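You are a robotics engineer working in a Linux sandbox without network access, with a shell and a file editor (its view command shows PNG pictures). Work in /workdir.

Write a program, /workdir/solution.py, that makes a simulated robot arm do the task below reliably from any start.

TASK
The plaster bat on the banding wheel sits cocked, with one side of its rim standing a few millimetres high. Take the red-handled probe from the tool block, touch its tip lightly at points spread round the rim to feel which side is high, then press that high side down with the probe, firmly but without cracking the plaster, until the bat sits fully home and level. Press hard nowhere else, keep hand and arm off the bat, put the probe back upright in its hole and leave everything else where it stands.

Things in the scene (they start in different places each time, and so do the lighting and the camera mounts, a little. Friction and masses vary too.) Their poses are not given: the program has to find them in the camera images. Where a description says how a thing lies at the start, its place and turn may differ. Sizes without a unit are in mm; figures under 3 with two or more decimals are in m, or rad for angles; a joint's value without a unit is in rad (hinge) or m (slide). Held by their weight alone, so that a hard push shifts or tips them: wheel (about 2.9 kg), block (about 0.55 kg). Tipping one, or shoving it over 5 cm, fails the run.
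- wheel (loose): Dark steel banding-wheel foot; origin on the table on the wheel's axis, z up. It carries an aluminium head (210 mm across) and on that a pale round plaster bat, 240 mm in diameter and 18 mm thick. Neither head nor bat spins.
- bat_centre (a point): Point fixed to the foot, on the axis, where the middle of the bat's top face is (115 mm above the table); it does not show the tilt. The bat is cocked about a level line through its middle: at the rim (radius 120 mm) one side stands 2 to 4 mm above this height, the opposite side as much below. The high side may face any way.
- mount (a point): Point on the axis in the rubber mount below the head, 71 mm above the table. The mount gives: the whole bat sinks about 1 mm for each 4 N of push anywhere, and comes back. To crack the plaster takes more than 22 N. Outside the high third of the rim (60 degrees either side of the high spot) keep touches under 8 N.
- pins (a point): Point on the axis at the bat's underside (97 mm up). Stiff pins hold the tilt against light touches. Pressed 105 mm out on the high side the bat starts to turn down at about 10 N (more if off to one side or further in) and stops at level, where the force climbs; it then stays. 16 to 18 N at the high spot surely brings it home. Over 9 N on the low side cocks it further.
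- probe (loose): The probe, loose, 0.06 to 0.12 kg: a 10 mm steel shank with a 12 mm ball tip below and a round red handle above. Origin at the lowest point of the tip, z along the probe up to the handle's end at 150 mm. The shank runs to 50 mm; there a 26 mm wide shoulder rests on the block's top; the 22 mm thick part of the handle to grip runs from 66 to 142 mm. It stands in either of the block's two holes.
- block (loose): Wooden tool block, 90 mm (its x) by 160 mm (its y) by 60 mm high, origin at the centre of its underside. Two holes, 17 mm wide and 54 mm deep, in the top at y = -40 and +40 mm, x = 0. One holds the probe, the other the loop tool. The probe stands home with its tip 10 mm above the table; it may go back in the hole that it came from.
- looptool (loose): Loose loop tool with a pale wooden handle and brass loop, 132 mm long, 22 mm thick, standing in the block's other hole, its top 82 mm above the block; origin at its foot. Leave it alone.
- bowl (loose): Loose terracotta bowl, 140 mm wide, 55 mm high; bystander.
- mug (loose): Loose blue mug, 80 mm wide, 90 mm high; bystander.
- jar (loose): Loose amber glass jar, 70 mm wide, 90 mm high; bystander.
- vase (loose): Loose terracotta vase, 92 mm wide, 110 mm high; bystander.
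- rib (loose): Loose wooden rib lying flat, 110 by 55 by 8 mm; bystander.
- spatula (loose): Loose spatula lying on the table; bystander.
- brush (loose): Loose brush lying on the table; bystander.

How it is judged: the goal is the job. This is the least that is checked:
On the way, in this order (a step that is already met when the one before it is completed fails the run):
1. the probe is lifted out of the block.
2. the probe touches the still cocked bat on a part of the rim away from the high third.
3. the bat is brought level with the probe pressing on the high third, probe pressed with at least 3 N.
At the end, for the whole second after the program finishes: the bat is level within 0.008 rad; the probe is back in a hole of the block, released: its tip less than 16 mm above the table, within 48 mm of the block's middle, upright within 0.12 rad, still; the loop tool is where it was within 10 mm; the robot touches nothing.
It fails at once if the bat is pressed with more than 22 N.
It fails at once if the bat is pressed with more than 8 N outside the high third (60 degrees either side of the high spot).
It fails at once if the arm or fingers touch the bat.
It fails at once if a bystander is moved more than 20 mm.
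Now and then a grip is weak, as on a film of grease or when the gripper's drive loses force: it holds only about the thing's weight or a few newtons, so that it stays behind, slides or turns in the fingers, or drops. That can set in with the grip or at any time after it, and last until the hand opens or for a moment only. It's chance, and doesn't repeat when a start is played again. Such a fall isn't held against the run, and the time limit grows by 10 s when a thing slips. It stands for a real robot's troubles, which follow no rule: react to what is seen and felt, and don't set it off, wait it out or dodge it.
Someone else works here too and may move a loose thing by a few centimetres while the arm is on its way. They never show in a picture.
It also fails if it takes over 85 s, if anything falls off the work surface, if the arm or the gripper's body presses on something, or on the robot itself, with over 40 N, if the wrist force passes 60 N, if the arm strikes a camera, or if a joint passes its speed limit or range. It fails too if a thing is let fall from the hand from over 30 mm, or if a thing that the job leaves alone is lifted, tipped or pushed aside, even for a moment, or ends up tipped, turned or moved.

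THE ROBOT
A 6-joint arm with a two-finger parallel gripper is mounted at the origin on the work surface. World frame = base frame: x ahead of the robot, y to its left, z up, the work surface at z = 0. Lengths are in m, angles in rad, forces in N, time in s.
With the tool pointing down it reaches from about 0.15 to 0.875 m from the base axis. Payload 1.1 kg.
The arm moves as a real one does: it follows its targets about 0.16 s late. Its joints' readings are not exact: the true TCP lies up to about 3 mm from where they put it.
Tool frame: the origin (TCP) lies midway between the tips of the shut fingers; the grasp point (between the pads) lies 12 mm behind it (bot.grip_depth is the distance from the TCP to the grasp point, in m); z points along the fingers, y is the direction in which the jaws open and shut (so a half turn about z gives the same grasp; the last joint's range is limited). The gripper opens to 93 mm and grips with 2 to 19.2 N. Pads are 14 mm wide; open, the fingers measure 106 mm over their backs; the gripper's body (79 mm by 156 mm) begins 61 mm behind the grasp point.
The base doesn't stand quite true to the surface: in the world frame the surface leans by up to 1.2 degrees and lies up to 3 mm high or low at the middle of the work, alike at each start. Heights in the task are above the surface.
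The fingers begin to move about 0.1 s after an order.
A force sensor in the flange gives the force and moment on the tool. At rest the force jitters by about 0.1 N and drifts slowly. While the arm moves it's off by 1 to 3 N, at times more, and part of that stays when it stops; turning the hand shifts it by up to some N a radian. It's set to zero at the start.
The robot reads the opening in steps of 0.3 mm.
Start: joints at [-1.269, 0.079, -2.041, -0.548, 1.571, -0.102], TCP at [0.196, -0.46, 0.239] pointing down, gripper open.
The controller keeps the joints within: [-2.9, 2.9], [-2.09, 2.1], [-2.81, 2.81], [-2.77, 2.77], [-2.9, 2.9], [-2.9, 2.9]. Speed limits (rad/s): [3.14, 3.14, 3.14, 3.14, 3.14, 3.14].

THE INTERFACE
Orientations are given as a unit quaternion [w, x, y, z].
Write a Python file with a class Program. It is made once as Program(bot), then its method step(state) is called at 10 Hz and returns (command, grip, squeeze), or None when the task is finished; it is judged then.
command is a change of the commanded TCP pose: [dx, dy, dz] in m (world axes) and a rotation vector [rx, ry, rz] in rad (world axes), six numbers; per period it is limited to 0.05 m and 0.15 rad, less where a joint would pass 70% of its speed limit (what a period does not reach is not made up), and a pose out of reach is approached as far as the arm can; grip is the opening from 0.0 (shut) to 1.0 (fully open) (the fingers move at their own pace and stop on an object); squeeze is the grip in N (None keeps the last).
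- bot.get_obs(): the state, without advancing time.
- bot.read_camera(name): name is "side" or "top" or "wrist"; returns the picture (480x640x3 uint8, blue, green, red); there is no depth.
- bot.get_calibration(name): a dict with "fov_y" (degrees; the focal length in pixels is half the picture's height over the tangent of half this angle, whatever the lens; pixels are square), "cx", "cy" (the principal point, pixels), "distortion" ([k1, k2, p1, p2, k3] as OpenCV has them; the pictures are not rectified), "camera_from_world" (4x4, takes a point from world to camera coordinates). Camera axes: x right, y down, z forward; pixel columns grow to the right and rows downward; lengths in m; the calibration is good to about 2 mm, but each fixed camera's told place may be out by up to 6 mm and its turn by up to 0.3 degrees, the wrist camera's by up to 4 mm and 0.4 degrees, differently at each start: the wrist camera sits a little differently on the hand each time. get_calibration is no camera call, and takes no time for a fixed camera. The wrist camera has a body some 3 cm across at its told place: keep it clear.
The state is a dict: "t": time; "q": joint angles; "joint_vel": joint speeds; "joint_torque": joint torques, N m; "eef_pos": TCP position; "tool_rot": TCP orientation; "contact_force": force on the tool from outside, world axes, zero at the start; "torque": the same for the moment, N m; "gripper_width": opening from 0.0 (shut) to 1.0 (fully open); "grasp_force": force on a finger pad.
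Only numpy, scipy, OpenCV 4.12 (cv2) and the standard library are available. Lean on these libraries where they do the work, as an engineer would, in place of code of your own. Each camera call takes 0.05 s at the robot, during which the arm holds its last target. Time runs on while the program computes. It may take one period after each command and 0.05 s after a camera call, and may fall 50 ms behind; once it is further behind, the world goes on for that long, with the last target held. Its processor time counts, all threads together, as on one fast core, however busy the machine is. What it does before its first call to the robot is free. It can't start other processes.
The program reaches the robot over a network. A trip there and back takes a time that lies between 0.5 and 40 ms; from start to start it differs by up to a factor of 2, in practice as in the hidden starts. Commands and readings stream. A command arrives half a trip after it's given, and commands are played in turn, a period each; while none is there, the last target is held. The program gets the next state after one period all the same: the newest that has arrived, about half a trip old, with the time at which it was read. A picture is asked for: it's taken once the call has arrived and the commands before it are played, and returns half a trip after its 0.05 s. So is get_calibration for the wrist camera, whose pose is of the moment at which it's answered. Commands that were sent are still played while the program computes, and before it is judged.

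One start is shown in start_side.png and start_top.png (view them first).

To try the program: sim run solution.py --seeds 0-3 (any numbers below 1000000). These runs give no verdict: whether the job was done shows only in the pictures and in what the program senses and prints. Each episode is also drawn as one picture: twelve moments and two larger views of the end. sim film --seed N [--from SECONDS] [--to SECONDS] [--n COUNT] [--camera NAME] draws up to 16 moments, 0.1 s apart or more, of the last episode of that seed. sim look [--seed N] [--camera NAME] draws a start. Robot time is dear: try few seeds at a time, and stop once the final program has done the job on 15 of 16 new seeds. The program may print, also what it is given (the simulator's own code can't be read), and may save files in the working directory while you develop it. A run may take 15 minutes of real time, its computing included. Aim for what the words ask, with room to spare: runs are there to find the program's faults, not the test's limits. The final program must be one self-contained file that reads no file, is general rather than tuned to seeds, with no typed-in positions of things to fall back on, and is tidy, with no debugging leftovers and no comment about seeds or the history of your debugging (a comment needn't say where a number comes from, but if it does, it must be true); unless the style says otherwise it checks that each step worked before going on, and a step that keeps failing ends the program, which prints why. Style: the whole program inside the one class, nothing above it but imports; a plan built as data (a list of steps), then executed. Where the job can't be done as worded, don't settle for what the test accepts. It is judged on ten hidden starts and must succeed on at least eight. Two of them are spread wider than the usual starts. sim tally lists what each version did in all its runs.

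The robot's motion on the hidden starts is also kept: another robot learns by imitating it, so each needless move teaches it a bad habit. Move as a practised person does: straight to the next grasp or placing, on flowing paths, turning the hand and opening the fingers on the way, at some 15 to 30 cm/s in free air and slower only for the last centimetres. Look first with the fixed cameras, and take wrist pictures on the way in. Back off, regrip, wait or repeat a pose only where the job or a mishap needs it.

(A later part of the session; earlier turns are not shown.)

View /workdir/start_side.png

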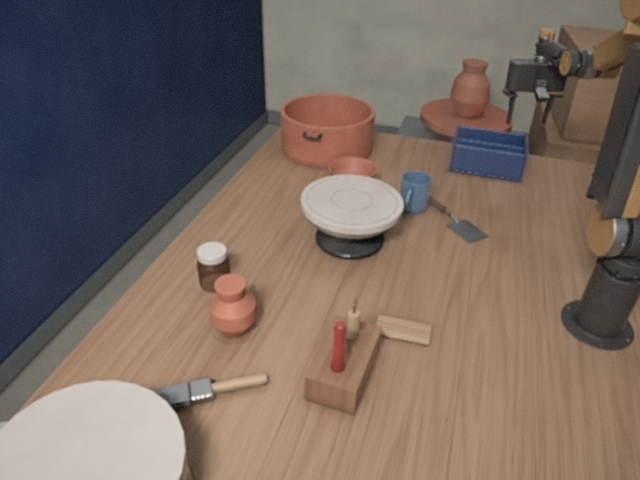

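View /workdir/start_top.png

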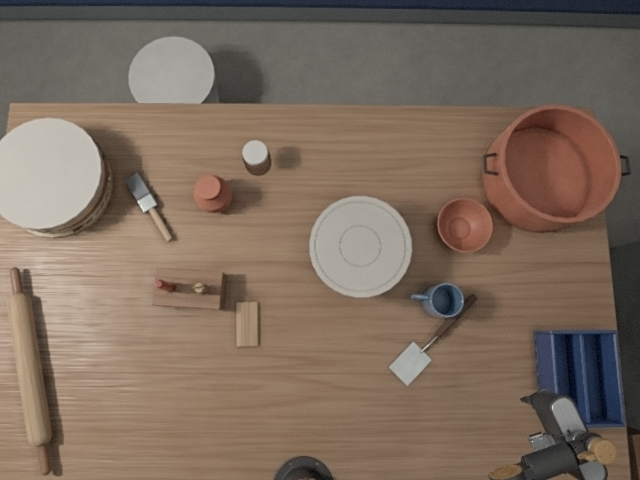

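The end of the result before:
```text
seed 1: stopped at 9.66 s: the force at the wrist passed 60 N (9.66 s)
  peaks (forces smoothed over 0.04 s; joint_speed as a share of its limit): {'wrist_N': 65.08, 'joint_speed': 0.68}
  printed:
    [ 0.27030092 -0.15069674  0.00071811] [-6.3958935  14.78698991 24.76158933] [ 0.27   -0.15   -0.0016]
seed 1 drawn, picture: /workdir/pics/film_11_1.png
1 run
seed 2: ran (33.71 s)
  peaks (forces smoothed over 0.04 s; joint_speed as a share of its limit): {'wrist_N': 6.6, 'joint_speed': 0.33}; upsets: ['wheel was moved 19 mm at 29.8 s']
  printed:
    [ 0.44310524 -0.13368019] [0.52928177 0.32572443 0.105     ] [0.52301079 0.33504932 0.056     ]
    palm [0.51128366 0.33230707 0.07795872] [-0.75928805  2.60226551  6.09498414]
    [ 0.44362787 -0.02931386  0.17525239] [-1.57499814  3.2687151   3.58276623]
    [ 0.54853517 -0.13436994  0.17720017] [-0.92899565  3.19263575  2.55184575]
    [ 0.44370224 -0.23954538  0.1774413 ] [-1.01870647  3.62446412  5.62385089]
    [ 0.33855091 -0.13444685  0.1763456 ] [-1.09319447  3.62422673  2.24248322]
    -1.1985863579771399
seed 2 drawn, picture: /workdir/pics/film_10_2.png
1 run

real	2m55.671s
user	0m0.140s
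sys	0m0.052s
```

View /workdir/pics/film_11_1.png

```bash
cd /workdir; cat > dev/v.py <<'E'
import pickle,glob,cv2,numpy as np,sys
np.set_printoptions(precision=4,suppress=True,linewidth=200)
log,pics=pickle.load(open(glob.glob('data/x3*')[0],'rb'))
W=[p for p in pics if p['n']=='wrist']
for p in pics: print(p['n'],p['tag'],round(p['t0'],3),round(p['t1'],3),round(p['st']['t'],3),np.linalg.inv(p['c0']['camera_from_world'])[:3,3],np.linalg.inv(p['c']['camera_from_world'])[:3,3],p['st']['eef_pos'])
ims=[p['im'] for p in W][1:]+[W[0]['im']*0]*3
cv2.imwrite('pics/w.png',np.vstack([np.hstack(ims[i:i+3]) for i in range(0,15,3)]))
for l in log: print('%.3f'%l['t'],l['tag'],l['eef_pos'],l['cmd'],np.round(l['contact_force'],2),'%.3f %.1f'%(l['gripper_width'],l['grasp_force']))
E
python3 dev/v.py
```

View /workdir/pics/w.png

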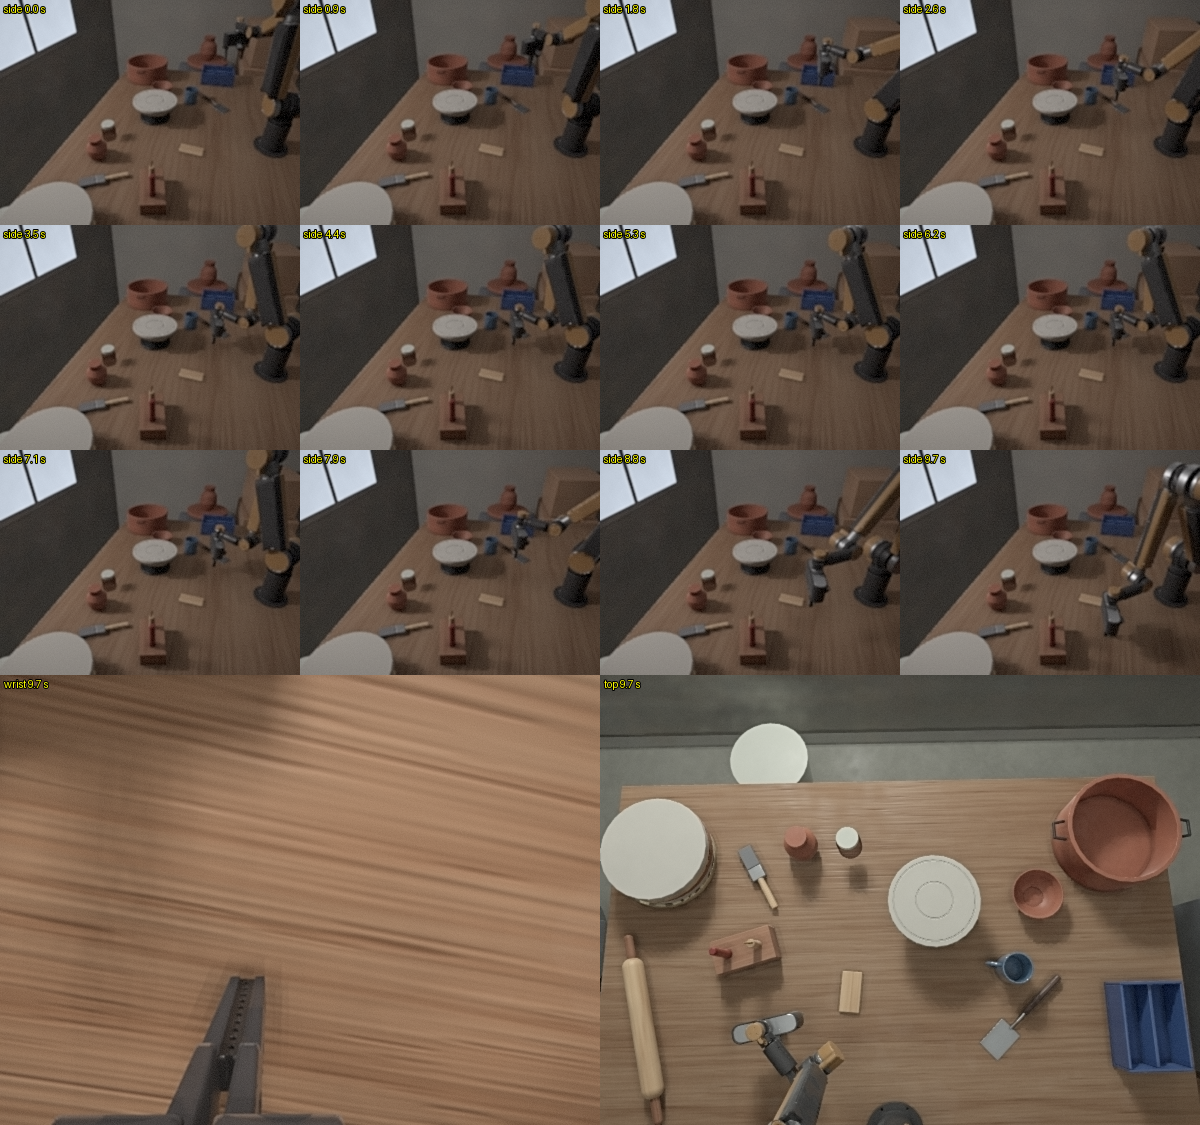

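```text
top  0.0 0.075 0.075 [ 0.3853 -0.0144  1.2464] [ 0.3853 -0.0144  1.2464] [ 0.1963 -0.4592  0.2376]
side  0.075 0.167 0.167 [0.33   0.9083 0.7758] [0.33   0.9083 0.7758] [ 0.1963 -0.4592  0.2376]
wrist  0.2 0.292 0.333 [ 0.2142 -0.543   0.3804] [ 0.2142 -0.543   0.3804] [ 0.1963 -0.4592  0.2376]
wrist go 3.083 3.175 3.208 [0.5447 0.1478 0.4011] [0.5585 0.1831 0.4014] [0.4754 0.2009 0.2581]
wrist go 3.65 3.742 3.783 [0.5871 0.2526 0.4036] [0.5954 0.2749 0.4036] [0.511  0.2818 0.2603]
wrist go 4.133 4.217 4.258 [0.6066 0.3034 0.4044] [0.6108 0.3156 0.4035] [0.5257 0.3163 0.2603]
wrist go 5.0 5.092 5.133 [0.6145 0.3256 0.4043] [0.6145 0.3256 0.4043] [0.5295 0.3251 0.2611]
wrist go 6.075 6.167 6.208 [0.6146 0.3257 0.325 ] [0.6145 0.3257 0.3248] [0.5296 0.3252 0.1815]
wrist go 7.258 7.35 7.383 [0.5954 0.3324 0.2464] [0.5954 0.3324 0.2377] [0.5101 0.3317 0.0946]
wrist palm 11.425 11.517 11.558 [0.5958 0.3326 0.2215] [0.5958 0.3326 0.2215] [0.5113 0.3323 0.078 ]
wrist grip 13.108 13.192 13.233 [0.5953 0.3323 0.2222] [0.5953 0.3323 0.2222] [0.51   0.3316 0.0791]
wrist lift 14.475 14.567 14.608 [0.5955 0.3323 0.2922] [0.5955 0.3323 0.2923] [0.5104 0.3318 0.1491]
wrist lift 15.65 15.742 15.783 [0.5955 0.3323 0.3828] [0.5955 0.3323 0.3829] [0.5104 0.3317 0.2397]
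side lift 15.783 15.875 15.875 [0.33   0.9083 0.7758] [0.33   0.9083 0.7758] [0.5104 0.3317 0.2397]
top lift 15.875 15.967 15.967 [ 0.3853 -0.0144  1.2464] [ 0.3853 -0.0144  1.2464] [0.5105 0.3317 0.2398]
wrist hop 18.208 18.3 18.342 [ 0.5293 -0.0236  0.349 ] [ 0.5285 -0.0278  0.3484] [ 0.4435 -0.0283  0.2052]
wrist hop 24.392 24.483 24.517 [ 0.622  -0.1231  0.3311] [ 0.6309 -0.1323  0.3309] [ 0.5457 -0.1327  0.1877]
wrist hop 27.258 27.35 27.392 [ 0.5392 -0.2288  0.3316] [ 0.5305 -0.2373  0.3317] [ 0.4451 -0.2379  0.1885]
wrist hop 30.142 30.225 30.267 [ 0.4343 -0.1454  0.3318] [ 0.4253 -0.1363  0.3321] [ 0.3405 -0.1369  0.1888]
0.000 go [ 0.1963 -0.4592  0.2376] [ 0.1969 -0.4577  0.2376] [0. 0. 0.] 1.001 0.0
0.433 go [ 0.1963 -0.4592  0.2376] [ 0.1988 -0.4532  0.2377] [-0.05 -0.02 -0.02] 1.001 0.0
0.533 go [ 0.1963 -0.4591  0.2376] [ 0.202  -0.4458  0.238 ] [ 0.09 -0.26  0.06] 1.001 0.0
0.633 go [ 0.1971 -0.4573  0.2377] [ 0.2063 -0.4355  0.2383] [ 0.16  0.41 -0.22] 1.001 0.0
0.733 go [ 0.1992 -0.4525  0.2381] [ 0.2119 -0.4224  0.2386] [-0.11 -1.07 -0.16] 1.001 0.0
0.833 go [ 0.2026 -0.4448  0.2386] [ 0.2186 -0.4066  0.2391] [-0.33 -1.17  0.31] 1.001 0.0
0.933 go [ 0.2073 -0.4342  0.2391] [ 0.2264 -0.3882  0.2396] [-0.6  -1.11 -0.16] 1.001 0.0
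1.033 go [ 0.2131 -0.421   0.2397] [ 0.2353 -0.3674  0.2402] [ 0.3  -0.5   0.53] 1.001 0.0
1.133 go [ 0.22   -0.4051  0.2404] [ 0.2451 -0.3442  0.2409] [ 0.16 -1.4   0.88] 1.001 0.0
1.233 go [ 0.228  -0.3866  0.2409] [ 0.2558 -0.319   0.2416] [-0.83 -0.75  0.32] 1.001 0.0
1.333 go [ 0.2369 -0.3657  0.2416] [ 0.2673 -0.2918  0.2424] [ 0.37 -1.14 -1.59] 1.001 0.0
1.433 go [ 0.2468 -0.3426  0.2423] [ 0.2795 -0.2629  0.2432] [ 0.63 -0.59 -1.43] 1.001 0.0
1.533 go [ 0.2577 -0.3173  0.2431] [ 0.2924 -0.2326  0.2441] [ 0.63  0.64 -1.9 ] 1.001 0.0
1.633 go [ 0.2693 -0.2902  0.2439] [ 0.3058 -0.2009  0.245 ] [ 0.49 -0.32 -0.65] 1.001 0.0
1.733 go [ 0.2816 -0.2614  0.2448] [ 0.3197 -0.1683  0.2459] [ 0.03  0.13 -0.57] 1.001 0.0
1.833 go [ 0.2946 -0.2311  0.2457] [ 0.3339 -0.1349  0.2468] [ 1.36  0.42 -0.86] 1.001 0.0
1.933 go [ 0.3081 -0.1996  0.2466] [ 0.3483 -0.1009  0.2478] [-1.74  0.62 -0.31] 1.001 0.0
2.033 go [ 0.322  -0.1671  0.2476] [ 0.3628 -0.0667  0.2488] [ 0.09  1.57 -0.27] 1.001 0.0
2.133 go [ 0.3359 -0.1337  0.2483] [ 0.3773 -0.0325  0.2498] [ 0.34  1.66 -0.4 ] 1.001 0.0
2.233 go [ 0.3494 -0.0996  0.2491] [0.3917 0.0014 0.2507] [-0.37  2.39 -0.65] 1.001 0.0
2.333 go [ 0.3636 -0.0656  0.2503] [0.4059 0.0349 0.2517] [ 0.8   1.9  -0.77] 1.001 0.0
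2.433 go [ 0.378  -0.0316  0.2514] [0.4197 0.0675 0.2526] [-0.82  1.68  0.07] 1.001 0.0
2.533 go [0.3921 0.0021 0.2525] [0.4332 0.0991 0.2535] [0.01 1.67 0.41] 1.001 0.0
2.633 go [0.4061 0.0353 0.2536] [0.446  0.1295 0.2544] [0.02 0.78 0.26] 1.001 0.0
2.733 go [0.4197 0.0678 0.2546] [0.4583 0.1584 0.2552] [ 1.22  3.   -2.  ] 1.001 0.0
2.833 go [0.4329 0.0993 0.2555] [0.4698 0.1855 0.256 ] [-1.29  3.04 -1.47] 1.001 0.0
2.933 go [0.4456 0.1296 0.2564] [0.4805 0.2108 0.2567] [-0.66  3.46 -0.5 ] 1.001 0.0
3.033 go [0.458  0.1584 0.2575] [0.4903 0.2339 0.2574] [0.32 2.11 0.84] 1.001 0.0
3.308 go [0.4782 0.2084 0.2575] [0.4992 0.2548 0.258 ] [-0.14  1.8   0.2 ] 1.001 0.0
3.408 go [0.4829 0.2162 0.2591] [0.507  0.2731 0.2585] [-1.06  2.12  0.62] 1.001 0.0
3.508 go [0.4913 0.234  0.2602] [0.5137 0.289  0.2589] [0.27 2.8  0.8 ] 1.001 0.0
3.608 go [0.4995 0.2537 0.2602] [0.5192 0.3021 0.2593] [-0.86  2.36  0.14] 1.001 0.0
3.883 go [0.5127 0.2866 0.2598] [0.5236 0.3124 0.2596] [-0.78  3.05  0.32] 1.001 0.0
3.983 go [0.5153 0.2914 0.2609] [0.5268 0.3198 0.2598] [-0.1   2.97 -0.17] 1.001 0.0
4.083 go [0.5199 0.3015 0.2614] [0.5286 0.3242 0.26  ] [-0.25  1.97 -0.06] 1.001 0.0
4.358 go [0.5265 0.3186 0.2603] [0.5293 0.3257 0.26  ] [-0.41  2.77 -0.09] 1.001 0.0
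4.458 go [0.5274 0.3203 0.261 ] [0.5293 0.3257 0.26  ] [-0.73  3.26  0.48] 1.001 0.0
4.558 go [0.5287 0.3231 0.2612] [0.5293 0.3257 0.26  ] [-0.44  3.18  0.35] 1.001 0.0
4.658 go [0.5292 0.3246 0.2609] [0.5293 0.3257 0.26  ] [-0.57  2.97  0.34] 1.001 0.0
4.758 go [0.5294 0.3249 0.2609] [0.5293 0.3257 0.26  ] [-0.46  2.71  0.06] 1.001 0.0
4.858 go [0.5295 0.325  0.261 ] [0.5293 0.3257 0.26  ] [-0.05  2.8  -0.07] 1.001 0.0
4.958 go [0.5295 0.325  0.2611] [0.5293 0.3257 0.2483] [-0.49  2.79 -0.17] 1.001 0.0
5.233 go [0.5295 0.3251 0.2611] [0.5293 0.3257 0.22  ] [-0.4   2.84  0.17] 1.001 0.0
5.333 go [0.5304 0.3256 0.259 ] [0.5293 0.3257 0.1917] [-0.67  2.98  0.59] 1.001 0.0
5.433 go [0.531  0.3259 0.2453] [0.5293 0.3257 0.18  ] [-1.06  3.62  1.43] 1.001 0.0
5.533 go [0.5308 0.3258 0.22  ] [0.5293 0.3257 0.18  ] [-1.88  3.29  0.59] 1.001 0.0
5.633 go [0.5297 0.3252 0.1956] [0.5293 0.3257 0.18  ] [-1.06  3.3  -0.64] 1.001 0.0
5.733 go [0.5292 0.325  0.1835] [0.5293 0.3257 0.18  ] [-0.31  2.41 -0.45] 1.001 0.0
5.833 go [0.5297 0.3253 0.1819] [0.5293 0.3257 0.18  ] [-0.72  3.01  0.58] 1.001 0.0
5.933 go [0.5299 0.3254 0.182 ] [0.5293 0.3257 0.18  ] [-0.98  2.87  0.45] 1.001 0.0
6.033 go [0.5298 0.3253 0.1817] [0.5245 0.3274 0.1775] [-0.97  3.34  0.55] 1.001 0.0
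6.308 go [0.5296 0.3252 0.1814] [0.515  0.3308 0.1725] [-0.73  3.2   0.23] 1.001 0.0
6.408 go [0.5282 0.3256 0.1802] [0.5103 0.3325 0.17  ] [-0.53  2.73  0.18] 1.001 0.0
6.508 go [0.5227 0.3273 0.1759] [0.5103 0.3325 0.1661] [-0.44  2.47  0.42] 1.001 0.0
6.608 go [0.5153 0.3299 0.1721] [0.5103 0.3325 0.1553] [-0.95  2.76 -0.97] 1.001 0.0
6.708 go [0.5115 0.3316 0.1699] [0.5103 0.3325 0.1397] [ 0.09  2.93 -0.92] 1.001 0.0
6.808 go [0.5112 0.3323 0.1666] [0.5103 0.3325 0.1223] [0.61 3.14 1.53] 1.001 0.0
6.908 go [0.5111 0.3323 0.1555] [0.5103 0.3325 0.1067] [-1.4   3.25  1.12] 1.001 0.0
7.008 go [0.5108 0.3321 0.1399] [0.5103 0.3325 0.0959] [-0.08  2.86  0.53] 1.001 0.0
7.108 go [0.5106 0.332  0.1231] [0.5103 0.3325 0.092 ] [-0.05  3.38  0.94] 1.001 0.0
7.208 palm [0.5103 0.3318 0.1083] [0.5103 0.3325 0.092 ] [-0.48  3.26  0.28] 1.001 0.0
7.483 palm [0.5105 0.3319 0.0936] [0.5103 0.3325 0.092 ] [-0.7   3.3  -0.08] 1.001 0.0
7.583 palm [0.5107 0.332  0.0937] [0.5103 0.3325 0.092 ] [-0.63  3.25  0.19] 1.001 0.0
7.683 palm [0.5107 0.332  0.0936] [0.5103 0.3325 0.0915] [-0.82  2.68  0.09] 1.001 0.0
7.783 palm [0.5106 0.332  0.0935] [0.5103 0.3325 0.091 ] [-1.1   3.05  0.06] 1.001 0.0
7.883 palm [0.5105 0.3319 0.093 ] [0.5103 0.3325 0.0905] [-0.98  2.71 -0.01] 1.001 0.0
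7.983 palm [0.5104 0.3319 0.0925] [0.5103 0.3325 0.09  ] [-0.7   2.93  0.19] 1.001 0.0
8.083 palm [0.5104 0.3319 0.0919] [0.5103 0.3325 0.0895] [-0.8   3.32  0.53] 1.001 0.0
8.183 palm [0.5104 0.3319 0.0914] [0.5103 0.3325 0.089 ] [-0.68  2.64  0.38] 1.001 0.0
8.283 palm [0.5104 0.3319 0.0909] [0.5103 0.3325 0.0885] [-0.75  3.08  0.27] 1.001 0.0
8.383 palm [0.5104 0.3319 0.0904] [0.5103 0.3325 0.088 ] [-0.89  2.88  0.42] 1.001 0.0
8.483 palm [0.5104 0.3319 0.0899] [0.5103 0.3325 0.0875] [-0.24  2.83  0.17] 1.001 0.0
8.583 palm [0.5104 0.3319 0.0894] [0.5103 0.3325 0.087 ] [-0.59  2.88 -0.26] 1.001 0.0
8.683 palm [0.5104 0.3319 0.0889] [0.5103 0.3325 0.0865] [-0.41  2.87  0.16] 1.001 0.0
8.783 palm [0.5104 0.3319 0.0884] [0.5103 0.3325 0.086 ] [-0.57  2.71 -0.2 ] 1.001 0.0
8.883 palm [0.5104 0.3319 0.0879] [0.5103 0.3325 0.0855] [-0.44  2.74  0.1 ] 1.001 0.0
8.983 palm [0.5104 0.3319 0.0874] [0.5103 0.3325 0.085 ] [-0.35  2.85  0.12] 1.001 0.0
9.083 palm [0.5104 0.3319 0.0869] [0.5103 0.3325 0.0845] [-0.38  3.12 -0.01] 1.001 0.0
9.183 palm [0.5104 0.3319 0.0864] [0.5103 0.3325 0.084 ] [-0.41  2.78 -0.08] 1.001 0.0
9.283 palm [0.5104 0.3319 0.0859] [0.5103 0.3325 0.0835] [-0.42  2.51 -0.07] 1.001 0.0
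9.383 palm [0.5104 0.3319 0.0854] [0.5103 0.3325 0.083 ] [-0.98  2.75  0.35] 1.001 0.0
9.483 palm [0.5104 0.3318 0.0849] [0.5103 0.3325 0.0825] [-0.97  2.98  0.24] 1.001 0.0
9.583 palm [0.5104 0.3319 0.0844] [0.5103 0.3325 0.082 ] [-0.65  2.71  0.22] 1.001 0.0
9.683 palm [0.5104 0.3319 0.0839] [0.5103 0.3325 0.0815] [-0.55  2.9   0.51] 1.001 0.0
9.783 palm [0.5104 0.3319 0.0834] [0.5103 0.3325 0.081 ] [-0.9  2.9  0.4] 1.001 0.0
9.883 palm [0.5104 0.3319 0.0829] [0.5103 0.3325 0.0805] [-0.69  3.14  0.02] 1.001 0.0
9.983 palm [0.5104 0.3319 0.0824] [0.5103 0.3325 0.08  ] [-0.95  2.87  0.14] 1.001 0.0
10.083 palm [0.5104 0.3319 0.0819] [0.5103 0.3325 0.0795] [-0.64  2.95  0.25] 1.001 0.0
10.183 palm [0.5104 0.3319 0.0814] [0.5103 0.3325 0.079 ] [-0.91  2.51  0.01] 1.001 0.0
10.283 palm [0.5104 0.3319 0.0809] [0.5103 0.3325 0.0785] [-0.59  2.97 -0.  ] 1.001 0.0
10.383 palm [0.5104 0.3319 0.0804] [0.5103 0.3325 0.078 ] [-0.78  3.29  0.19] 1.001 0.0
10.483 palm [0.5104 0.3319 0.0799] [0.5103 0.3325 0.0775] [-0.8   2.76 -0.27] 1.001 0.0
10.583 palm [0.5104 0.3319 0.0794] [0.5103 0.3325 0.077 ] [-0.43  2.42 -0.11] 1.001 0.0
10.683 palm [0.5104 0.3319 0.0789] [0.5103 0.3325 0.0765] [-0.66  3.1  -0.16] 1.001 0.0
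10.783 palm [0.5104 0.3319 0.0784] [0.5103 0.3325 0.076 ] [-0.51  3.04  0.1 ] 1.001 0.0
10.883 palm [0.5106 0.3319 0.0781] [0.5103 0.3325 0.0755] [-1.07  2.51  1.19] 1.001 0.0
10.983 palm [0.5108 0.3321 0.078 ] [0.5103 0.3325 0.0755] [-0.6   2.74  2.67] 1.001 0.0
11.083 palm [0.5111 0.3322 0.078 ] [0.5103 0.3325 0.0755] [-0.71  2.49  4.91] 1.001 0.0
11.183 palm [0.5112 0.3323 0.078 ] [0.5103 0.3325 0.0755] [-0.66  2.61  6.12] 1.001 0.0
11.283 palm [0.5113 0.3323 0.078 ] [0.5103 0.3325 0.0755] [-0.9   2.9   6.38] 1.001 0.0
11.383 palm [0.5113 0.3323 0.078 ] [0.5103 0.3325 0.0762] [-0.76  2.6   6.09] 1.001 0.0
11.658 palm [0.5113 0.3323 0.078 ] [0.5103 0.3325 0.0777] [-0.99  2.64  6.43] 1.001 0.0
11.758 palm [0.5113 0.3323 0.078 ] [0.5103 0.3325 0.0785] [-0.82  2.7   6.19] 1.001 0.0
11.858 grip [0.5112 0.3323 0.078 ] [0.5103 0.3325 0.0785] [-0.76  2.58  6.94] 1.001 0.0
11.958 grip [0.5107 0.332  0.078 ] [0.5103 0.3325 0.0785] [-0.72  2.84  4.71] 1.001 0.0
12.058 grip [0.5103 0.3318 0.0781] [0.5103 0.3325 0.0785] [-0.32  2.78  2.6 ] 0.911 0.0
12.158 grip [0.5101 0.3317 0.0781] [0.5103 0.3325 0.0785] [-0.28  3.08  1.24] 0.629 0.0
12.258 grip [0.51   0.3315 0.0782] [0.5103 0.3325 0.0785] [-0.68  1.36  0.79] 0.314 1.3
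12.358 grip [0.5101 0.3314 0.0784] [0.5103 0.3325 0.0785] [ 0.08  2.06 -0.5 ] 0.221 18.4
12.458 grip [0.51   0.3314 0.0785] [0.5103 0.3325 0.0785] [ 0.42  1.83 -0.98] 0.221 18.4
12.558 grip [0.51   0.3314 0.0786] [0.5103 0.3325 0.0785] [-0.17  1.72 -0.96] 0.221 18.4
12.658 grip [0.51   0.3315 0.0788] [0.5103 0.3325 0.0785] [-0.21  1.39 -0.9 ] 0.221 18.4
12.758 grip [0.51   0.3315 0.0789] [0.5103 0.3325 0.0785] [-0.29  1.18 -0.81] 0.221 18.4
12.858 grip [0.51   0.3316 0.079 ] [0.5103 0.3325 0.0785] [-0.31  1.4  -1.07] 0.221 18.4
12.958 grip [0.51   0.3316 0.079 ] [0.5103 0.3325 0.0785] [ 0.05  1.45 -1.04] 0.221 18.4
13.058 lift [0.51   0.3316 0.0791] [0.5103 0.3325 0.082 ] [-0.24  1.35 -1.06] 0.221 18.4
13.333 lift [0.51   0.3316 0.0791] [0.5103 0.3325 0.0917] [-0.52  1.33 -1.  ] 0.221 18.4
13.433 lift [0.5098 0.3316 0.0799] [0.5103 0.3325 0.1057] [-0.62  1.66 -1.39] 0.221 18.4
13.533 lift [0.5094 0.3314 0.0841] [0.5103 0.3325 0.1213] [-0.57  2.77 -1.68] 0.221 18.4
13.633 lift [0.5097 0.3315 0.0941] [0.5103 0.3325 0.1353] [-0.07  1.21 -1.28] 0.221 18.4
13.733 lift [0.5102 0.3317 0.1081] [0.5103 0.3325 0.145 ] [-0.51  1.69 -1.73] 0.221 18.4
13.833 lift [0.5104 0.3319 0.1232] [0.5103 0.3325 0.1485] [-0.78  1.7  -1.02] 0.221 18.4
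13.933 lift [0.5108 0.3323 0.137 ] [0.5103 0.3325 0.1485] [-0.16  3.19 -0.67] 0.221 18.4
14.033 lift [0.5109 0.3323 0.1458] [0.5103 0.3325 0.1485] [-0.6   2.65 -0.68] 0.221 18.4
14.133 lift [0.5106 0.3321 0.1489] [0.5103 0.3325 0.1485] [-0.27  3.27 -0.46] 0.221 18.4
14.233 lift [0.5103 0.3318 0.149 ] [0.5103 0.3325 0.1485] [-0.39  3.22 -0.86] 0.221 18.4
14.333 lift [0.5103 0.3318 0.149 ] [0.5103 0.3325 0.1485] [-0.37  3.5  -0.78] 0.221 18.4
14.433 lift [0.5103 0.3318 0.149 ] [0.5103 0.3325 0.1571] [-0.45  3.15 -1.15] 0.221 18.4
14.708 lift [0.5104 0.3318 0.1492] [0.5103 0.3325 0.1798] [-0.14  3.43 -1.05] 0.221 18.4
14.808 lift [0.5101 0.3315 0.1514] [0.5103 0.3325 0.2078] [-0.81  3.08 -1.69] 0.221 18.4
14.908 lift [0.5098 0.3314 0.1619] [0.5103 0.3325 0.2304] [-1.56  3.19 -1.72] 0.221 18.4
15.008 lift [0.5103 0.3317 0.1834] [0.5103 0.3325 0.2391] [-1.37  2.48 -0.78] 0.221 18.4
15.108 lift [0.511  0.3321 0.2093] [0.5103 0.3325 0.2391] [-2.34  3.51 -0.04] 0.221 18.4
15.208 lift [0.5115 0.3323 0.2299] [0.5103 0.3325 0.2391] [ 0.03  4.32 -0.74] 0.221 18.4
15.308 lift [0.5112 0.3322 0.2389] [0.5103 0.3325 0.2391] [-0.64  3.34  0.17] 0.221 18.4
15.408 lift [0.5105 0.3318 0.2395] [0.5103 0.3325 0.2391] [-0.22  3.12 -0.46] 0.221 18.4
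15.508 lift [0.5103 0.3317 0.2394] [0.5103 0.3325 0.2391] [-0.63  3.56 -0.28] 0.221 18.4
15.608 hop [0.5103 0.3317 0.2396] [0.5099 0.3306 0.2389] [-0.66  3.42 -0.21] 0.221 18.4
16.067 hop [0.5105 0.3317 0.2398] [0.5089 0.3252 0.2384] [-0.78  3.45 -0.25] 0.221 18.4
16.167 hop [0.5105 0.3317 0.2402] [0.5072 0.3161 0.2375] [-0.73  3.45 -0.68] 0.221 18.4
16.267 hop [0.51   0.3295 0.2404] [0.5049 0.3038 0.2363] [-0.15  3.22 -0.95] 0.221 18.4
16.367 hop [0.5087 0.3235 0.2394] [0.5021 0.2884 0.2348] [-0.41  3.28 -0.29] 0.221 18.4
16.467 hop [0.507  0.3139 0.2384] [0.4987 0.2701 0.233 ] [-0.44  2.3  -0.85] 0.221 18.4
16.567 hop [0.5048 0.3011 0.2372] [0.4948 0.2495 0.231 ] [-0.65  2.74 -0.42] 0.221 18.4
16.667 hop [0.502  0.2854 0.2357] [0.4906 0.2269 0.2288] [-0.69  3.62 -2.03] 0.221 18.4
16.767 hop [0.4987 0.2671 0.234 ] [0.4861 0.2028 0.2265] [-1.47  2.86 -0.28] 0.221 18.4
16.867 hop [0.495  0.2465 0.2321] [0.4815 0.1776 0.2241] [-1.01  2.19 -0.43] 0.221 18.4
16.967 hop [0.4908 0.2239 0.23  ] [0.4767 0.1519 0.2216] [ 0.33  2.99 -1.07] 0.221 18.4
17.067 hop [0.4864 0.1998 0.2277] [0.4719 0.1262 0.2191] [ 0.08  4.68 -1.04] 0.221 18.4
17.167 hop [0.4818 0.1747 0.2253] [0.4672 0.101  0.2166] [-2.37  2.88 -0.53] 0.221 18.4
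17.267 hop [0.4771 0.1491 0.2229] [0.4627 0.0769 0.2143] [ 0.02  3.84 -0.46] 0.221 18.4
17.367 hop [0.4723 0.1236 0.2204] [0.4585 0.0543 0.2121] [-0.21  5.1  -0.97] 0.221 18.4
17.467 hop [0.4676 0.0987 0.218 ] [0.4547 0.0336 0.2101] [-0.97  2.58 -2.46] 0.221 18.4
17.567 hop [0.4631 0.0748 0.2157] [0.4513 0.0154 0.2083] [ 0.12  3.61 -0.76] 0.221 18.4
17.667 hop [0.4589 0.0525 0.2136] [ 0.4484 -0.      0.2068] [-1.66  3.13 -1.11] 0.221 18.4
17.767 hop [0.455  0.0321 0.2116] [ 0.4461 -0.0124  0.2056] [-1.53  2.55 -2.16] 0.221 18.4
17.867 hop [0.4516 0.0142 0.2098] [ 0.4445 -0.0214  0.2048] [-0.81  3.44 -0.49] 0.221 18.4
17.967 hop [ 0.4487 -0.001   0.2083] [ 0.4434 -0.0268  0.2042] [-0.77  3.06 -0.74] 0.221 18.4
18.067 hop [ 0.4464 -0.013   0.2071] [ 0.4431 -0.0287  0.2041] [-0.5   3.1   0.11] 0.221 18.4
18.167 hop [ 0.4448 -0.0215  0.2061] [ 0.4431 -0.0287  0.2019] [ 0.07  2.78 -0.49] 0.221 18.4
18.442 hop [ 0.4434 -0.0289  0.2051] [ 0.4431 -0.0287  0.1966] [-0.71  3.47 -0.29] 0.221 18.4
18.542 hop [ 0.4434 -0.029   0.205 ] [ 0.4431 -0.0287  0.1913] [-0.95  3.46 -0.63] 0.221 18.4
18.642 hop [ 0.4437 -0.0291  0.203 ] [ 0.4431 -0.0287  0.1891] [-0.55  3.46 -0.12] 0.221 18.4
18.742 touch0 [ 0.4434 -0.0292  0.1978] [ 0.4431 -0.0287  0.1891] [-0.17  4.12 -0.6 ] 0.221 18.4
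18.842 touch0 [ 0.4431 -0.0292  0.1928] [ 0.4431 -0.0287  0.1891] [ 0.01  3.27 -0.91] 0.221 18.4
18.942 touch0 [ 0.4431 -0.0292  0.1905] [ 0.4431 -0.0287  0.1891] [-0.57  3.51 -0.78] 0.221 18.4
19.042 touch0 [ 0.4433 -0.0293  0.1902] [ 0.4431 -0.0287  0.1887] [-0.69  3.15 -0.54] 0.221 18.4
19.142 touch0 [ 0.4434 -0.0293  0.1902] [ 0.4431 -0.0287  0.1883] [-0.95  3.21 -0.63] 0.221 18.4
19.242 touch0 [ 0.4434 -0.0293  0.1901] [ 0.4431 -0.0287  0.1879] [-0.96  3.1  -0.28] 0.221 18.4
19.342 touch0 [ 0.4433 -0.0293  0.1897] [ 0.4431 -0.0287  0.1875] [-0.61  3.11 -0.57] 0.221 18.4
19.442 touch0 [ 0.4433 -0.0293  0.1892] [ 0.4431 -0.0287  0.1871] [-0.3   3.07 -0.91] 0.221 18.4
19.542 touch0 [ 0.4433 -0.0293  0.1888] [ 0.4431 -0.0287  0.1867] [-0.57  3.56 -0.8 ] 0.221 18.4
19.642 touch0 [ 0.4433 -0.0293  0.1884] [ 0.4431 -0.0287  0.1863] [-0.83  3.25 -0.86] 0.221 18.4
19.742 touch0 [ 0.4433 -0.0293  0.188 ] [ 0.4431 -0.0287  0.1859] [-0.98  3.12 -0.63] 0.221 18.4
19.842 touch0 [ 0.4433 -0.0293  0.1876] [ 0.4431 -0.0287  0.1855] [-0.73  2.95 -0.5 ] 0.221 18.4
19.942 touch0 [ 0.4433 -0.0293  0.1872] [ 0.4431 -0.0287  0.1851] [-0.61  3.56 -0.88] 0.221 18.4
20.042 touch0 [ 0.4433 -0.0293  0.1868] [ 0.4431 -0.0287  0.1847] [-0.69  3.22 -0.84] 0.221 18.4
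20.142 touch0 [ 0.4433 -0.0293  0.1864] [ 0.4431 -0.0287  0.1843] [-0.53  3.26 -0.83] 0.221 18.4
20.242 touch0 [ 0.4433 -0.0293  0.186 ] [ 0.4431 -0.0287  0.1839] [-0.88  3.14 -1.08] 0.221 18.4
20.342 touch0 [ 0.4433 -0.0293  0.1856] [ 0.4431 -0.0287  0.1835] [-0.79  2.67 -0.95] 0.221 18.4
20.442 touch0 [ 0.4433 -0.0293  0.1852] [ 0.4431 -0.0287  0.1831] [-0.79  3.08 -0.65] 0.221 18.4
20.542 touch0 [ 0.4433 -0.0293  0.1848] [ 0.4431 -0.0287  0.1827] [-0.43  2.94 -1.15] 0.221 18.4
20.642 touch0 [ 0.4433 -0.0293  0.1844] [ 0.4431 -0.0287  0.1823] [-0.64  3.05 -0.88] 0.221 18.4
20.742 touch0 [ 0.4433 -0.0293  0.184 ] [ 0.4431 -0.0287  0.1819] [-0.87  2.99 -0.64] 0.221 18.4
20.842 touch0 [ 0.4433 -0.0293  0.1836] [ 0.4431 -0.0287  0.1815] [-0.77  2.78 -0.84] 0.221 18.4
20.942 touch0 [ 0.4433 -0.0293  0.1832] [ 0.4431 -0.0287  0.1811] [-0.95  2.98 -0.83] 0.221 18.4
21.042 touch0 [ 0.4433 -0.0293  0.1828] [ 0.4431 -0.0287  0.1807] [-0.74  3.61 -0.6 ] 0.221 18.4
21.142 touch0 [ 0.4433 -0.0293  0.1824] [ 0.4431 -0.0287  0.1803] [-0.66  3.43 -0.92] 0.221 18.4
21.242 touch0 [ 0.4433 -0.0293  0.182 ] [ 0.4431 -0.0287  0.1799] [-0.95  3.48 -0.68] 0.221 18.4
21.342 touch0 [ 0.4433 -0.0293  0.1816] [ 0.4431 -0.0287  0.1795] [-0.73  3.23 -0.68] 0.221 18.4
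21.442 touch0 [ 0.4433 -0.0293  0.1812] [ 0.4431 -0.0287  0.1791] [-0.64  3.08 -0.99] 0.221 18.4
21.542 touch0 [ 0.4433 -0.0293  0.1808] [ 0.4431 -0.0287  0.1787] [-0.48  3.39 -0.67] 0.221 18.4
21.642 touch0 [ 0.4433 -0.0293  0.1804] [ 0.4431 -0.0287  0.1783] [-0.54  3.06 -0.57] 0.221 18.4
21.742 touch0 [ 0.4433 -0.0293  0.18  ] [ 0.4431 -0.0287  0.1779] [-0.7   3.05 -0.49] 0.221 18.4
21.842 touch0 [ 0.4433 -0.0293  0.1796] [ 0.4431 -0.0287  0.1775] [-0.32  2.65 -0.63] 0.221 18.4
21.942 touch0 [ 0.4433 -0.0293  0.1792] [ 0.4431 -0.0287  0.1771] [-0.5  2.5 -0.4] 0.221 18.4
22.042 touch0 [ 0.4433 -0.0293  0.1788] [ 0.4431 -0.0287  0.1767] [-0.57  2.56 -0.87] 0.221 18.4
22.142 touch0 [ 0.4433 -0.0293  0.1784] [ 0.4431 -0.0287  0.1763] [-0.63  2.87 -0.51] 0.221 18.4
22.242 touch0 [ 0.4433 -0.0293  0.178 ] [ 0.4431 -0.0287  0.1759] [-0.21  2.82 -0.59] 0.221 18.4
22.342 touch0 [ 0.4433 -0.0293  0.1776] [ 0.4431 -0.0287  0.1755] [-0.28  2.81 -0.38] 0.221 18.4
22.442 touch0 [ 0.4433 -0.0293  0.1772] [ 0.4431 -0.0287  0.1751] [-0.76  2.26 -0.61] 0.221 18.4
22.542 touch0 [ 0.4433 -0.0293  0.1768] [ 0.4431 -0.0287  0.1747] [-0.71  2.26 -0.46] 0.221 18.4
22.642 touch0 [ 0.4434 -0.0293  0.1765] [ 0.4431 -0.0287  0.1743] [-0.92  2.63  0.36] 0.221 18.5
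22.742 touch0 [ 0.4435 -0.0293  0.1762] [ 0.4431 -0.0287  0.1739] [-1.08  2.57  0.92] 0.221 18.5
22.842 touch0 [ 0.4436 -0.0293  0.176 ] [ 0.4431 -0.0287  0.1739] [-1.28  2.89  1.42] 0.221 18.5
22.942 touch0 [ 0.4437 -0.0293  0.1757] [ 0.4431 -0.0287  0.1739] [-1.33  3.14  2.42] 0.221 18.6
23.042 touch0 [ 0.4437 -0.0293  0.1755] [ 0.4431 -0.0287  0.1739] [-1.46  3.41  3.02] 0.221 18.6
23.142 touch0 [ 0.4437 -0.0293  0.1753] [ 0.4431 -0.0287  0.1739] [-1.58  3.25  3.56] 0.221 18.6
23.242 touch0 [ 0.4436 -0.0293  0.1753] [ 0.4431 -0.0287  0.1764] [-1.57  3.27  3.58] 0.221 18.6
23.342 touch0 [ 0.4436 -0.0293  0.1752] [ 0.4431 -0.0287  0.1814] [-1.28  3.27  3.92] 0.221 18.6
23.442 touch0 [ 0.4433 -0.0293  0.1751] [ 0.4431 -0.0287  0.1839] [-0.59  2.83  4.33] 0.221 18.5
23.542 hop [ 0.4422 -0.0292  0.1763] [ 0.4471 -0.0327  0.184 ] [-0.31  3.08  0.33] 0.221 18.4
23.642 hop [ 0.4417 -0.0292  0.1796] [ 0.4585 -0.0441  0.1844] [-0.77  3.05 -1.  ] 0.221 18.4
23.742 hop [ 0.4437 -0.0305  0.1831] [ 0.4755 -0.0611  0.1849] [-0.69  3.55 -0.83] 0.221 18.4
23.842 hop [ 0.4499 -0.0359  0.1857] [ 0.4956 -0.0812  0.1856] [-1.12  2.83  0.07] 0.221 18.4
23.942 hop [ 0.4617 -0.0474  0.1865] [ 0.5157 -0.1013  0.1862] [-1.72  2.24 -0.84] 0.221 18.4
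24.042 hop [ 0.4782 -0.0638  0.187 ] [ 0.5327 -0.1183  0.1868] [-1.18  2.42 -1.26] 0.221 18.4
24.142 hop [ 0.4974 -0.083   0.1875] [ 0.5441 -0.1297  0.1871] [0.39 4.15 0.12] 0.221 18.4
24.242 hop [ 0.5162 -0.1022  0.1878] [ 0.5481 -0.1337  0.1873] [-0.91  2.54 -0.2 ] 0.221 18.4
24.342 hop [ 0.5319 -0.1183  0.1879] [ 0.5481 -0.1337  0.185 ] [-1.5   2.08 -0.56] 0.221 18.4
24.617 hop [ 0.5474 -0.134   0.188 ] [ 0.5481 -0.1337  0.1805] [-0.55  2.88 -0.62] 0.221 18.4
24.717 hop [ 0.5478 -0.1341  0.1877] [ 0.5481 -0.1337  0.1783] [-1.05  2.69 -0.82] 0.221 18.4
24.817 touch1 [ 0.5489 -0.1345  0.1863] [ 0.5481 -0.1337  0.1783] [-1.1   3.19 -0.39] 0.221 18.4
24.917 touch1 [ 0.5488 -0.1344  0.1825] [ 0.5481 -0.1337  0.1783] [-0.53  3.11 -1.09] 0.221 18.4
25.017 touch1 [ 0.5484 -0.1343  0.1799] [ 0.5481 -0.1337  0.1783] [-0.67  3.35 -0.88] 0.221 18.4
25.117 touch1 [ 0.5484 -0.1343  0.1795] [ 0.5481 -0.1337  0.1779] [-0.63  3.1  -0.86] 0.221 18.4
25.217 touch1 [ 0.5484 -0.1343  0.1794] [ 0.5481 -0.1337  0.1775] [-0.52  3.23 -0.86] 0.221 18.4
25.317 touch1 [ 0.5484 -0.1343  0.1794] [ 0.5481 -0.1337  0.1771] [-0.88  3.03 -1.05] 0.221 18.4
25.417 touch1 [ 0.5484 -0.1342  0.1789] [ 0.5481 -0.1337  0.1767] [-0.77  3.05 -0.86] 0.221 18.4
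25.517 touch1 [ 0.5484 -0.1342  0.1785] [ 0.5481 -0.1337  0.1763] [-1.02  2.99 -0.37] 0.221 18.4
25.617 touch1 [ 0.5484 -0.1342  0.1782] [ 0.5481 -0.1337  0.1759] [-1.19  2.94  0.17] 0.221 18.5
25.717 touch1 [ 0.5485 -0.1343  0.1779] [ 0.5481 -0.1337  0.1759] [-1.13  2.96  0.96] 0.221 18.5
25.817 touch1 [ 0.5486 -0.1343  0.1776] [ 0.5481 -0.1337  0.1759] [-1.13  3.26  1.23] 0.221 18.5
25.917 touch1 [ 0.5486 -0.1343  0.1774] [ 0.5481 -0.1337  0.1759] [-0.92  3.03  2.01] 0.221 18.5
26.017 touch1 [ 0.5486 -0.1343  0.1773] [ 0.5481 -0.1337  0.1759] [-1.05  3.25  2.56] 0.221 18.5
26.117 touch1 [ 0.5485 -0.1344  0.1772] [ 0.5481 -0.1337  0.1784] [-0.93  3.19  2.55] 0.221 18.5
26.217 touch1 [ 0.5485 -0.1344  0.1772] [ 0.5481 -0.1337  0.1834] [-1.02  3.28  2.51] 0.221 18.5
26.317 touch1 [ 0.5484 -0.1343  0.1771] [ 0.5481 -0.1337  0.1859] [-0.46  2.91  2.73] 0.221 18.5
26.417 hop [ 0.5474 -0.134   0.178 ] [ 0.5441 -0.1377  0.1859] [-0.17  3.27  0.13] 0.221 18.4
26.517 hop [ 0.5469 -0.1339  0.1813] [ 0.5327 -0.1491  0.1861] [-0.62  2.88 -1.19] 0.221 18.4
26.617 hop [ 0.5467 -0.1353  0.1849] [ 0.5157 -0.1661  0.1863] [-0.33  2.93 -1.03] 0.221 18.4
26.717 hop [ 0.5418 -0.141   0.1865] [ 0.4956 -0.1862  0.1866] [-0.07  3.64 -0.96] 0.221 18.4
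26.817 hop [ 0.53   -0.1527  0.1867] [ 0.4755 -0.2063  0.1868] [-0.54  3.24  0.45] 0.221 18.4
26.917 hop [ 0.5135 -0.1695  0.1871] [ 0.4585 -0.2233  0.187 ] [-1.38  3.58 -1.23] 0.221 18.4
27.017 hop [ 0.4944 -0.189   0.1876] [ 0.4471 -0.2347  0.1872] [-0.99  3.83 -2.16] 0.221 18.4
27.117 hop [ 0.4754 -0.2081  0.188 ] [ 0.4431 -0.2387  0.1873] [-1.31  3.28 -2.11] 0.221 18.4
27.217 hop [ 0.4593 -0.224   0.1883] [ 0.4431 -0.2387  0.185 ] [-0.14  2.98 -2.16] 0.221 18.4
27.492 hop [ 0.4437 -0.2391  0.1883] [ 0.4431 -0.2387  0.1805] [-0.21  2.64 -0.73] 0.221 18.4
27.592 hop [ 0.4436 -0.2391  0.1881] [ 0.4431 -0.2387  0.1783] [-0.76  2.64 -0.54] 0.221 18.4
27.692 touch2 [ 0.4438 -0.2392  0.1865] [ 0.4431 -0.2387  0.1783] [-0.46  3.17 -0.33] 0.221 18.4
27.792 touch2 [ 0.4435 -0.239   0.1824] [ 0.4431 -0.2387  0.1783] [-0.33  2.86 -0.6 ] 0.221 18.4
27.892 touch2 [ 0.4433 -0.239   0.1799] [ 0.4431 -0.2387  0.1783] [-0.79  2.75 -0.23] 0.221 18.4
27.992 touch2 [ 0.4434 -0.2392  0.1795] [ 0.4431 -0.2387  0.1779] [-0.75  3.39 -0.12] 0.221 18.4
28.092 touch2 [ 0.4434 -0.2393  0.1795] [ 0.4431 -0.2387  0.1775] [-0.74  3.42 -0.39] 0.221 18.4
28.192 touch2 [ 0.4435 -0.2394  0.1794] [ 0.4431 -0.2387  0.1771] [-0.5   3.19  0.13] 0.221 18.5
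28.292 touch2 [ 0.4435 -0.2394  0.1791] [ 0.4431 -0.2387  0.1767] [-1.05  3.14  0.92] 0.221 18.5
28.392 touch2 [ 0.4436 -0.2394  0.1788] [ 0.4431 -0.2387  0.1763] [-0.89  3.45  1.78] 0.221 18.5
28.492 touch2 [ 0.4436 -0.2395  0.1785] [ 0.4431 -0.2387  0.1759] [-1.27  3.75  2.33] 0.221 18.6
28.592 touch2 [ 0.4437 -0.2395  0.1782] [ 0.4431 -0.2387  0.1759] [-1.2   3.45  3.09] 0.221 18.6
28.692 touch2 [ 0.4437 -0.2395  0.1779] [ 0.4431 -0.2387  0.1759] [-1.05  3.61  4.26] 0.221 18.6
28.792 touch2 [ 0.4437 -0.2396  0.1776] [ 0.4431 -0.2387  0.1759] [-1.19  3.76  5.26] 0.221 18.7
28.892 touch2 [ 0.4437 -0.2396  0.1775] [ 0.4431 -0.2387  0.1759] [-0.98  3.62  5.28] 0.221 18.7
28.992 touch2 [ 0.4437 -0.2395  0.1774] [ 0.4431 -0.2387  0.1784] [-1.02  3.62  5.62] 0.221 18.6
29.092 touch2 [ 0.4437 -0.2395  0.1774] [ 0.4431 -0.2387  0.1834] [-1.33  3.69  5.26] 0.221 18.7
29.192 touch2 [ 0.4436 -0.2395  0.1774] [ 0.4431 -0.2387  0.1859] [-0.46  2.65  6.06] 0.221 18.6
29.292 hop [ 0.4428 -0.239   0.1785] [ 0.4391 -0.2347  0.1859] [-0.34  2.35  1.87] 0.221 18.4
29.392 hop [ 0.4417 -0.2383  0.1808] [ 0.4277 -0.2233  0.1861] [-0.57  2.82 -0.9 ] 0.221 18.4
29.492 hop [ 0.4413 -0.2381  0.1844] [ 0.4107 -0.2063  0.1863] [ 0.39  2.54 -0.5 ] 0.221 18.4
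29.592 hop [ 0.4359 -0.2332  0.1859] [ 0.3906 -0.1862  0.1866] [ 0.14  1.9  -0.36] 0.221 18.4
29.692 hop [ 0.4243 -0.2215  0.1861] [ 0.3705 -0.1661  0.1868] [-0.36  3.06 -0.54] 0.221 18.4
29.792 hop [ 0.4079 -0.205   0.1866] [ 0.3535 -0.1491  0.187 ] [-0.68  2.3  -1.54] 0.221 18.4
29.892 hop [ 0.3888 -0.1857  0.1873] [ 0.3421 -0.1377  0.1872] [-1.82  2.13 -1.19] 0.221 18.4
29.992 hop [ 0.3702 -0.1668  0.1881] [ 0.3381 -0.1337  0.1873] [-0.9   1.47 -1.14] 0.221 18.4
30.092 hop [ 0.3544 -0.1509  0.1885] [ 0.3381 -0.1337  0.185 ] [-0.91  2.38 -1.69] 0.221 18.4
30.367 hop [ 0.3389 -0.1352  0.1885] [ 0.3381 -0.1337  0.1805] [-0.68  2.98 -0.65] 0.221 18.4
30.467 hop [ 0.3384 -0.1347  0.1878] [ 0.3381 -0.1337  0.1783] [-0.83  2.67 -0.53] 0.221 18.4
30.567 touch3 [ 0.3385 -0.1347  0.1857] [ 0.3381 -0.1337  0.1783] [-0.51  2.59 -1.05] 0.221 18.4
30.667 touch3 [ 0.3382 -0.1344  0.1819] [ 0.3381 -0.1337  0.1783] [-0.98  2.99 -0.47] 0.221 18.4
30.767 touch3 [ 0.3381 -0.1343  0.1796] [ 0.3381 -0.1337  0.1783] [-0.42  3.   -0.68] 0.221 18.4
30.867 touch3 [ 0.3382 -0.1343  0.1793] [ 0.3381 -0.1337  0.1779] [-0.69  3.   -0.63] 0.221 18.4
30.967 touch3 [ 0.3383 -0.1344  0.1793] [ 0.3381 -0.1337  0.1775] [-0.77  2.73 -0.62] 0.221 18.4
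31.067 touch3 [ 0.3384 -0.1343  0.1793] [ 0.3381 -0.1337  0.1771] [-0.6   3.02 -0.8 ] 0.221 18.4
31.167 touch3 [ 0.3383 -0.1343  0.1789] [ 0.3381 -0.1337  0.1767] [-0.57  2.78 -0.73] 0.221 18.4
31.267 touch3 [ 0.3383 -0.1343  0.1784] [ 0.3381 -0.1337  0.1763] [-0.29  2.91 -0.77] 0.221 18.4
31.367 touch3 [ 0.3383 -0.1343  0.178 ] [ 0.3381 -0.1337  0.1759] [-0.47  3.14 -0.54] 0.221 18.4
31.467 touch3 [ 0.3383 -0.1343  0.1776] [ 0.3381 -0.1337  0.1755] [-0.36  3.23 -0.47] 0.221 18.4
31.567 touch3 [ 0.3384 -0.1344  0.1773] [ 0.3381 -0.1337  0.1751] [-0.89  3.31  0.01] 0.221 18.5
31.667 touch3 [ 0.3385 -0.1344  0.177 ] [ 0.3381 -0.1337  0.1751] [-0.71  3.2   0.87] 0.221 18.5
31.767 touch3 [ 0.3385 -0.1344  0.1767] [ 0.3381 -0.1337  0.1751] [-1.02  3.46  1.43] 0.221 18.5
31.867 touch3 [ 0.3386 -0.1345  0.1765] [ 0.3381 -0.1337  0.1751] [-1.15  3.83  1.99] 0.221 18.6
31.967 touch3 [ 0.3386 -0.1344  0.1764] [ 0.3381 -0.1337  0.1751] [-1.57  3.88  2.17] 0.221 18.6
32.067 touch3 [ 0.3386 -0.1344  0.1763] [ 0.3381 -0.1337  0.1776] [-1.09  3.62  2.24] 0.221 18.6
32.167 touch3 [ 0.3385 -0.1344  0.1763] [ 0.3381 -0.1337  0.1826] [-1.09  3.84  2.33] 0.221 18.6
32.267 touch3 [ 0.3382 -0.1343  0.1762] [ 0.3381 -0.1337  0.1851] [0.19 2.75 2.16] 0.221 18.4
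```

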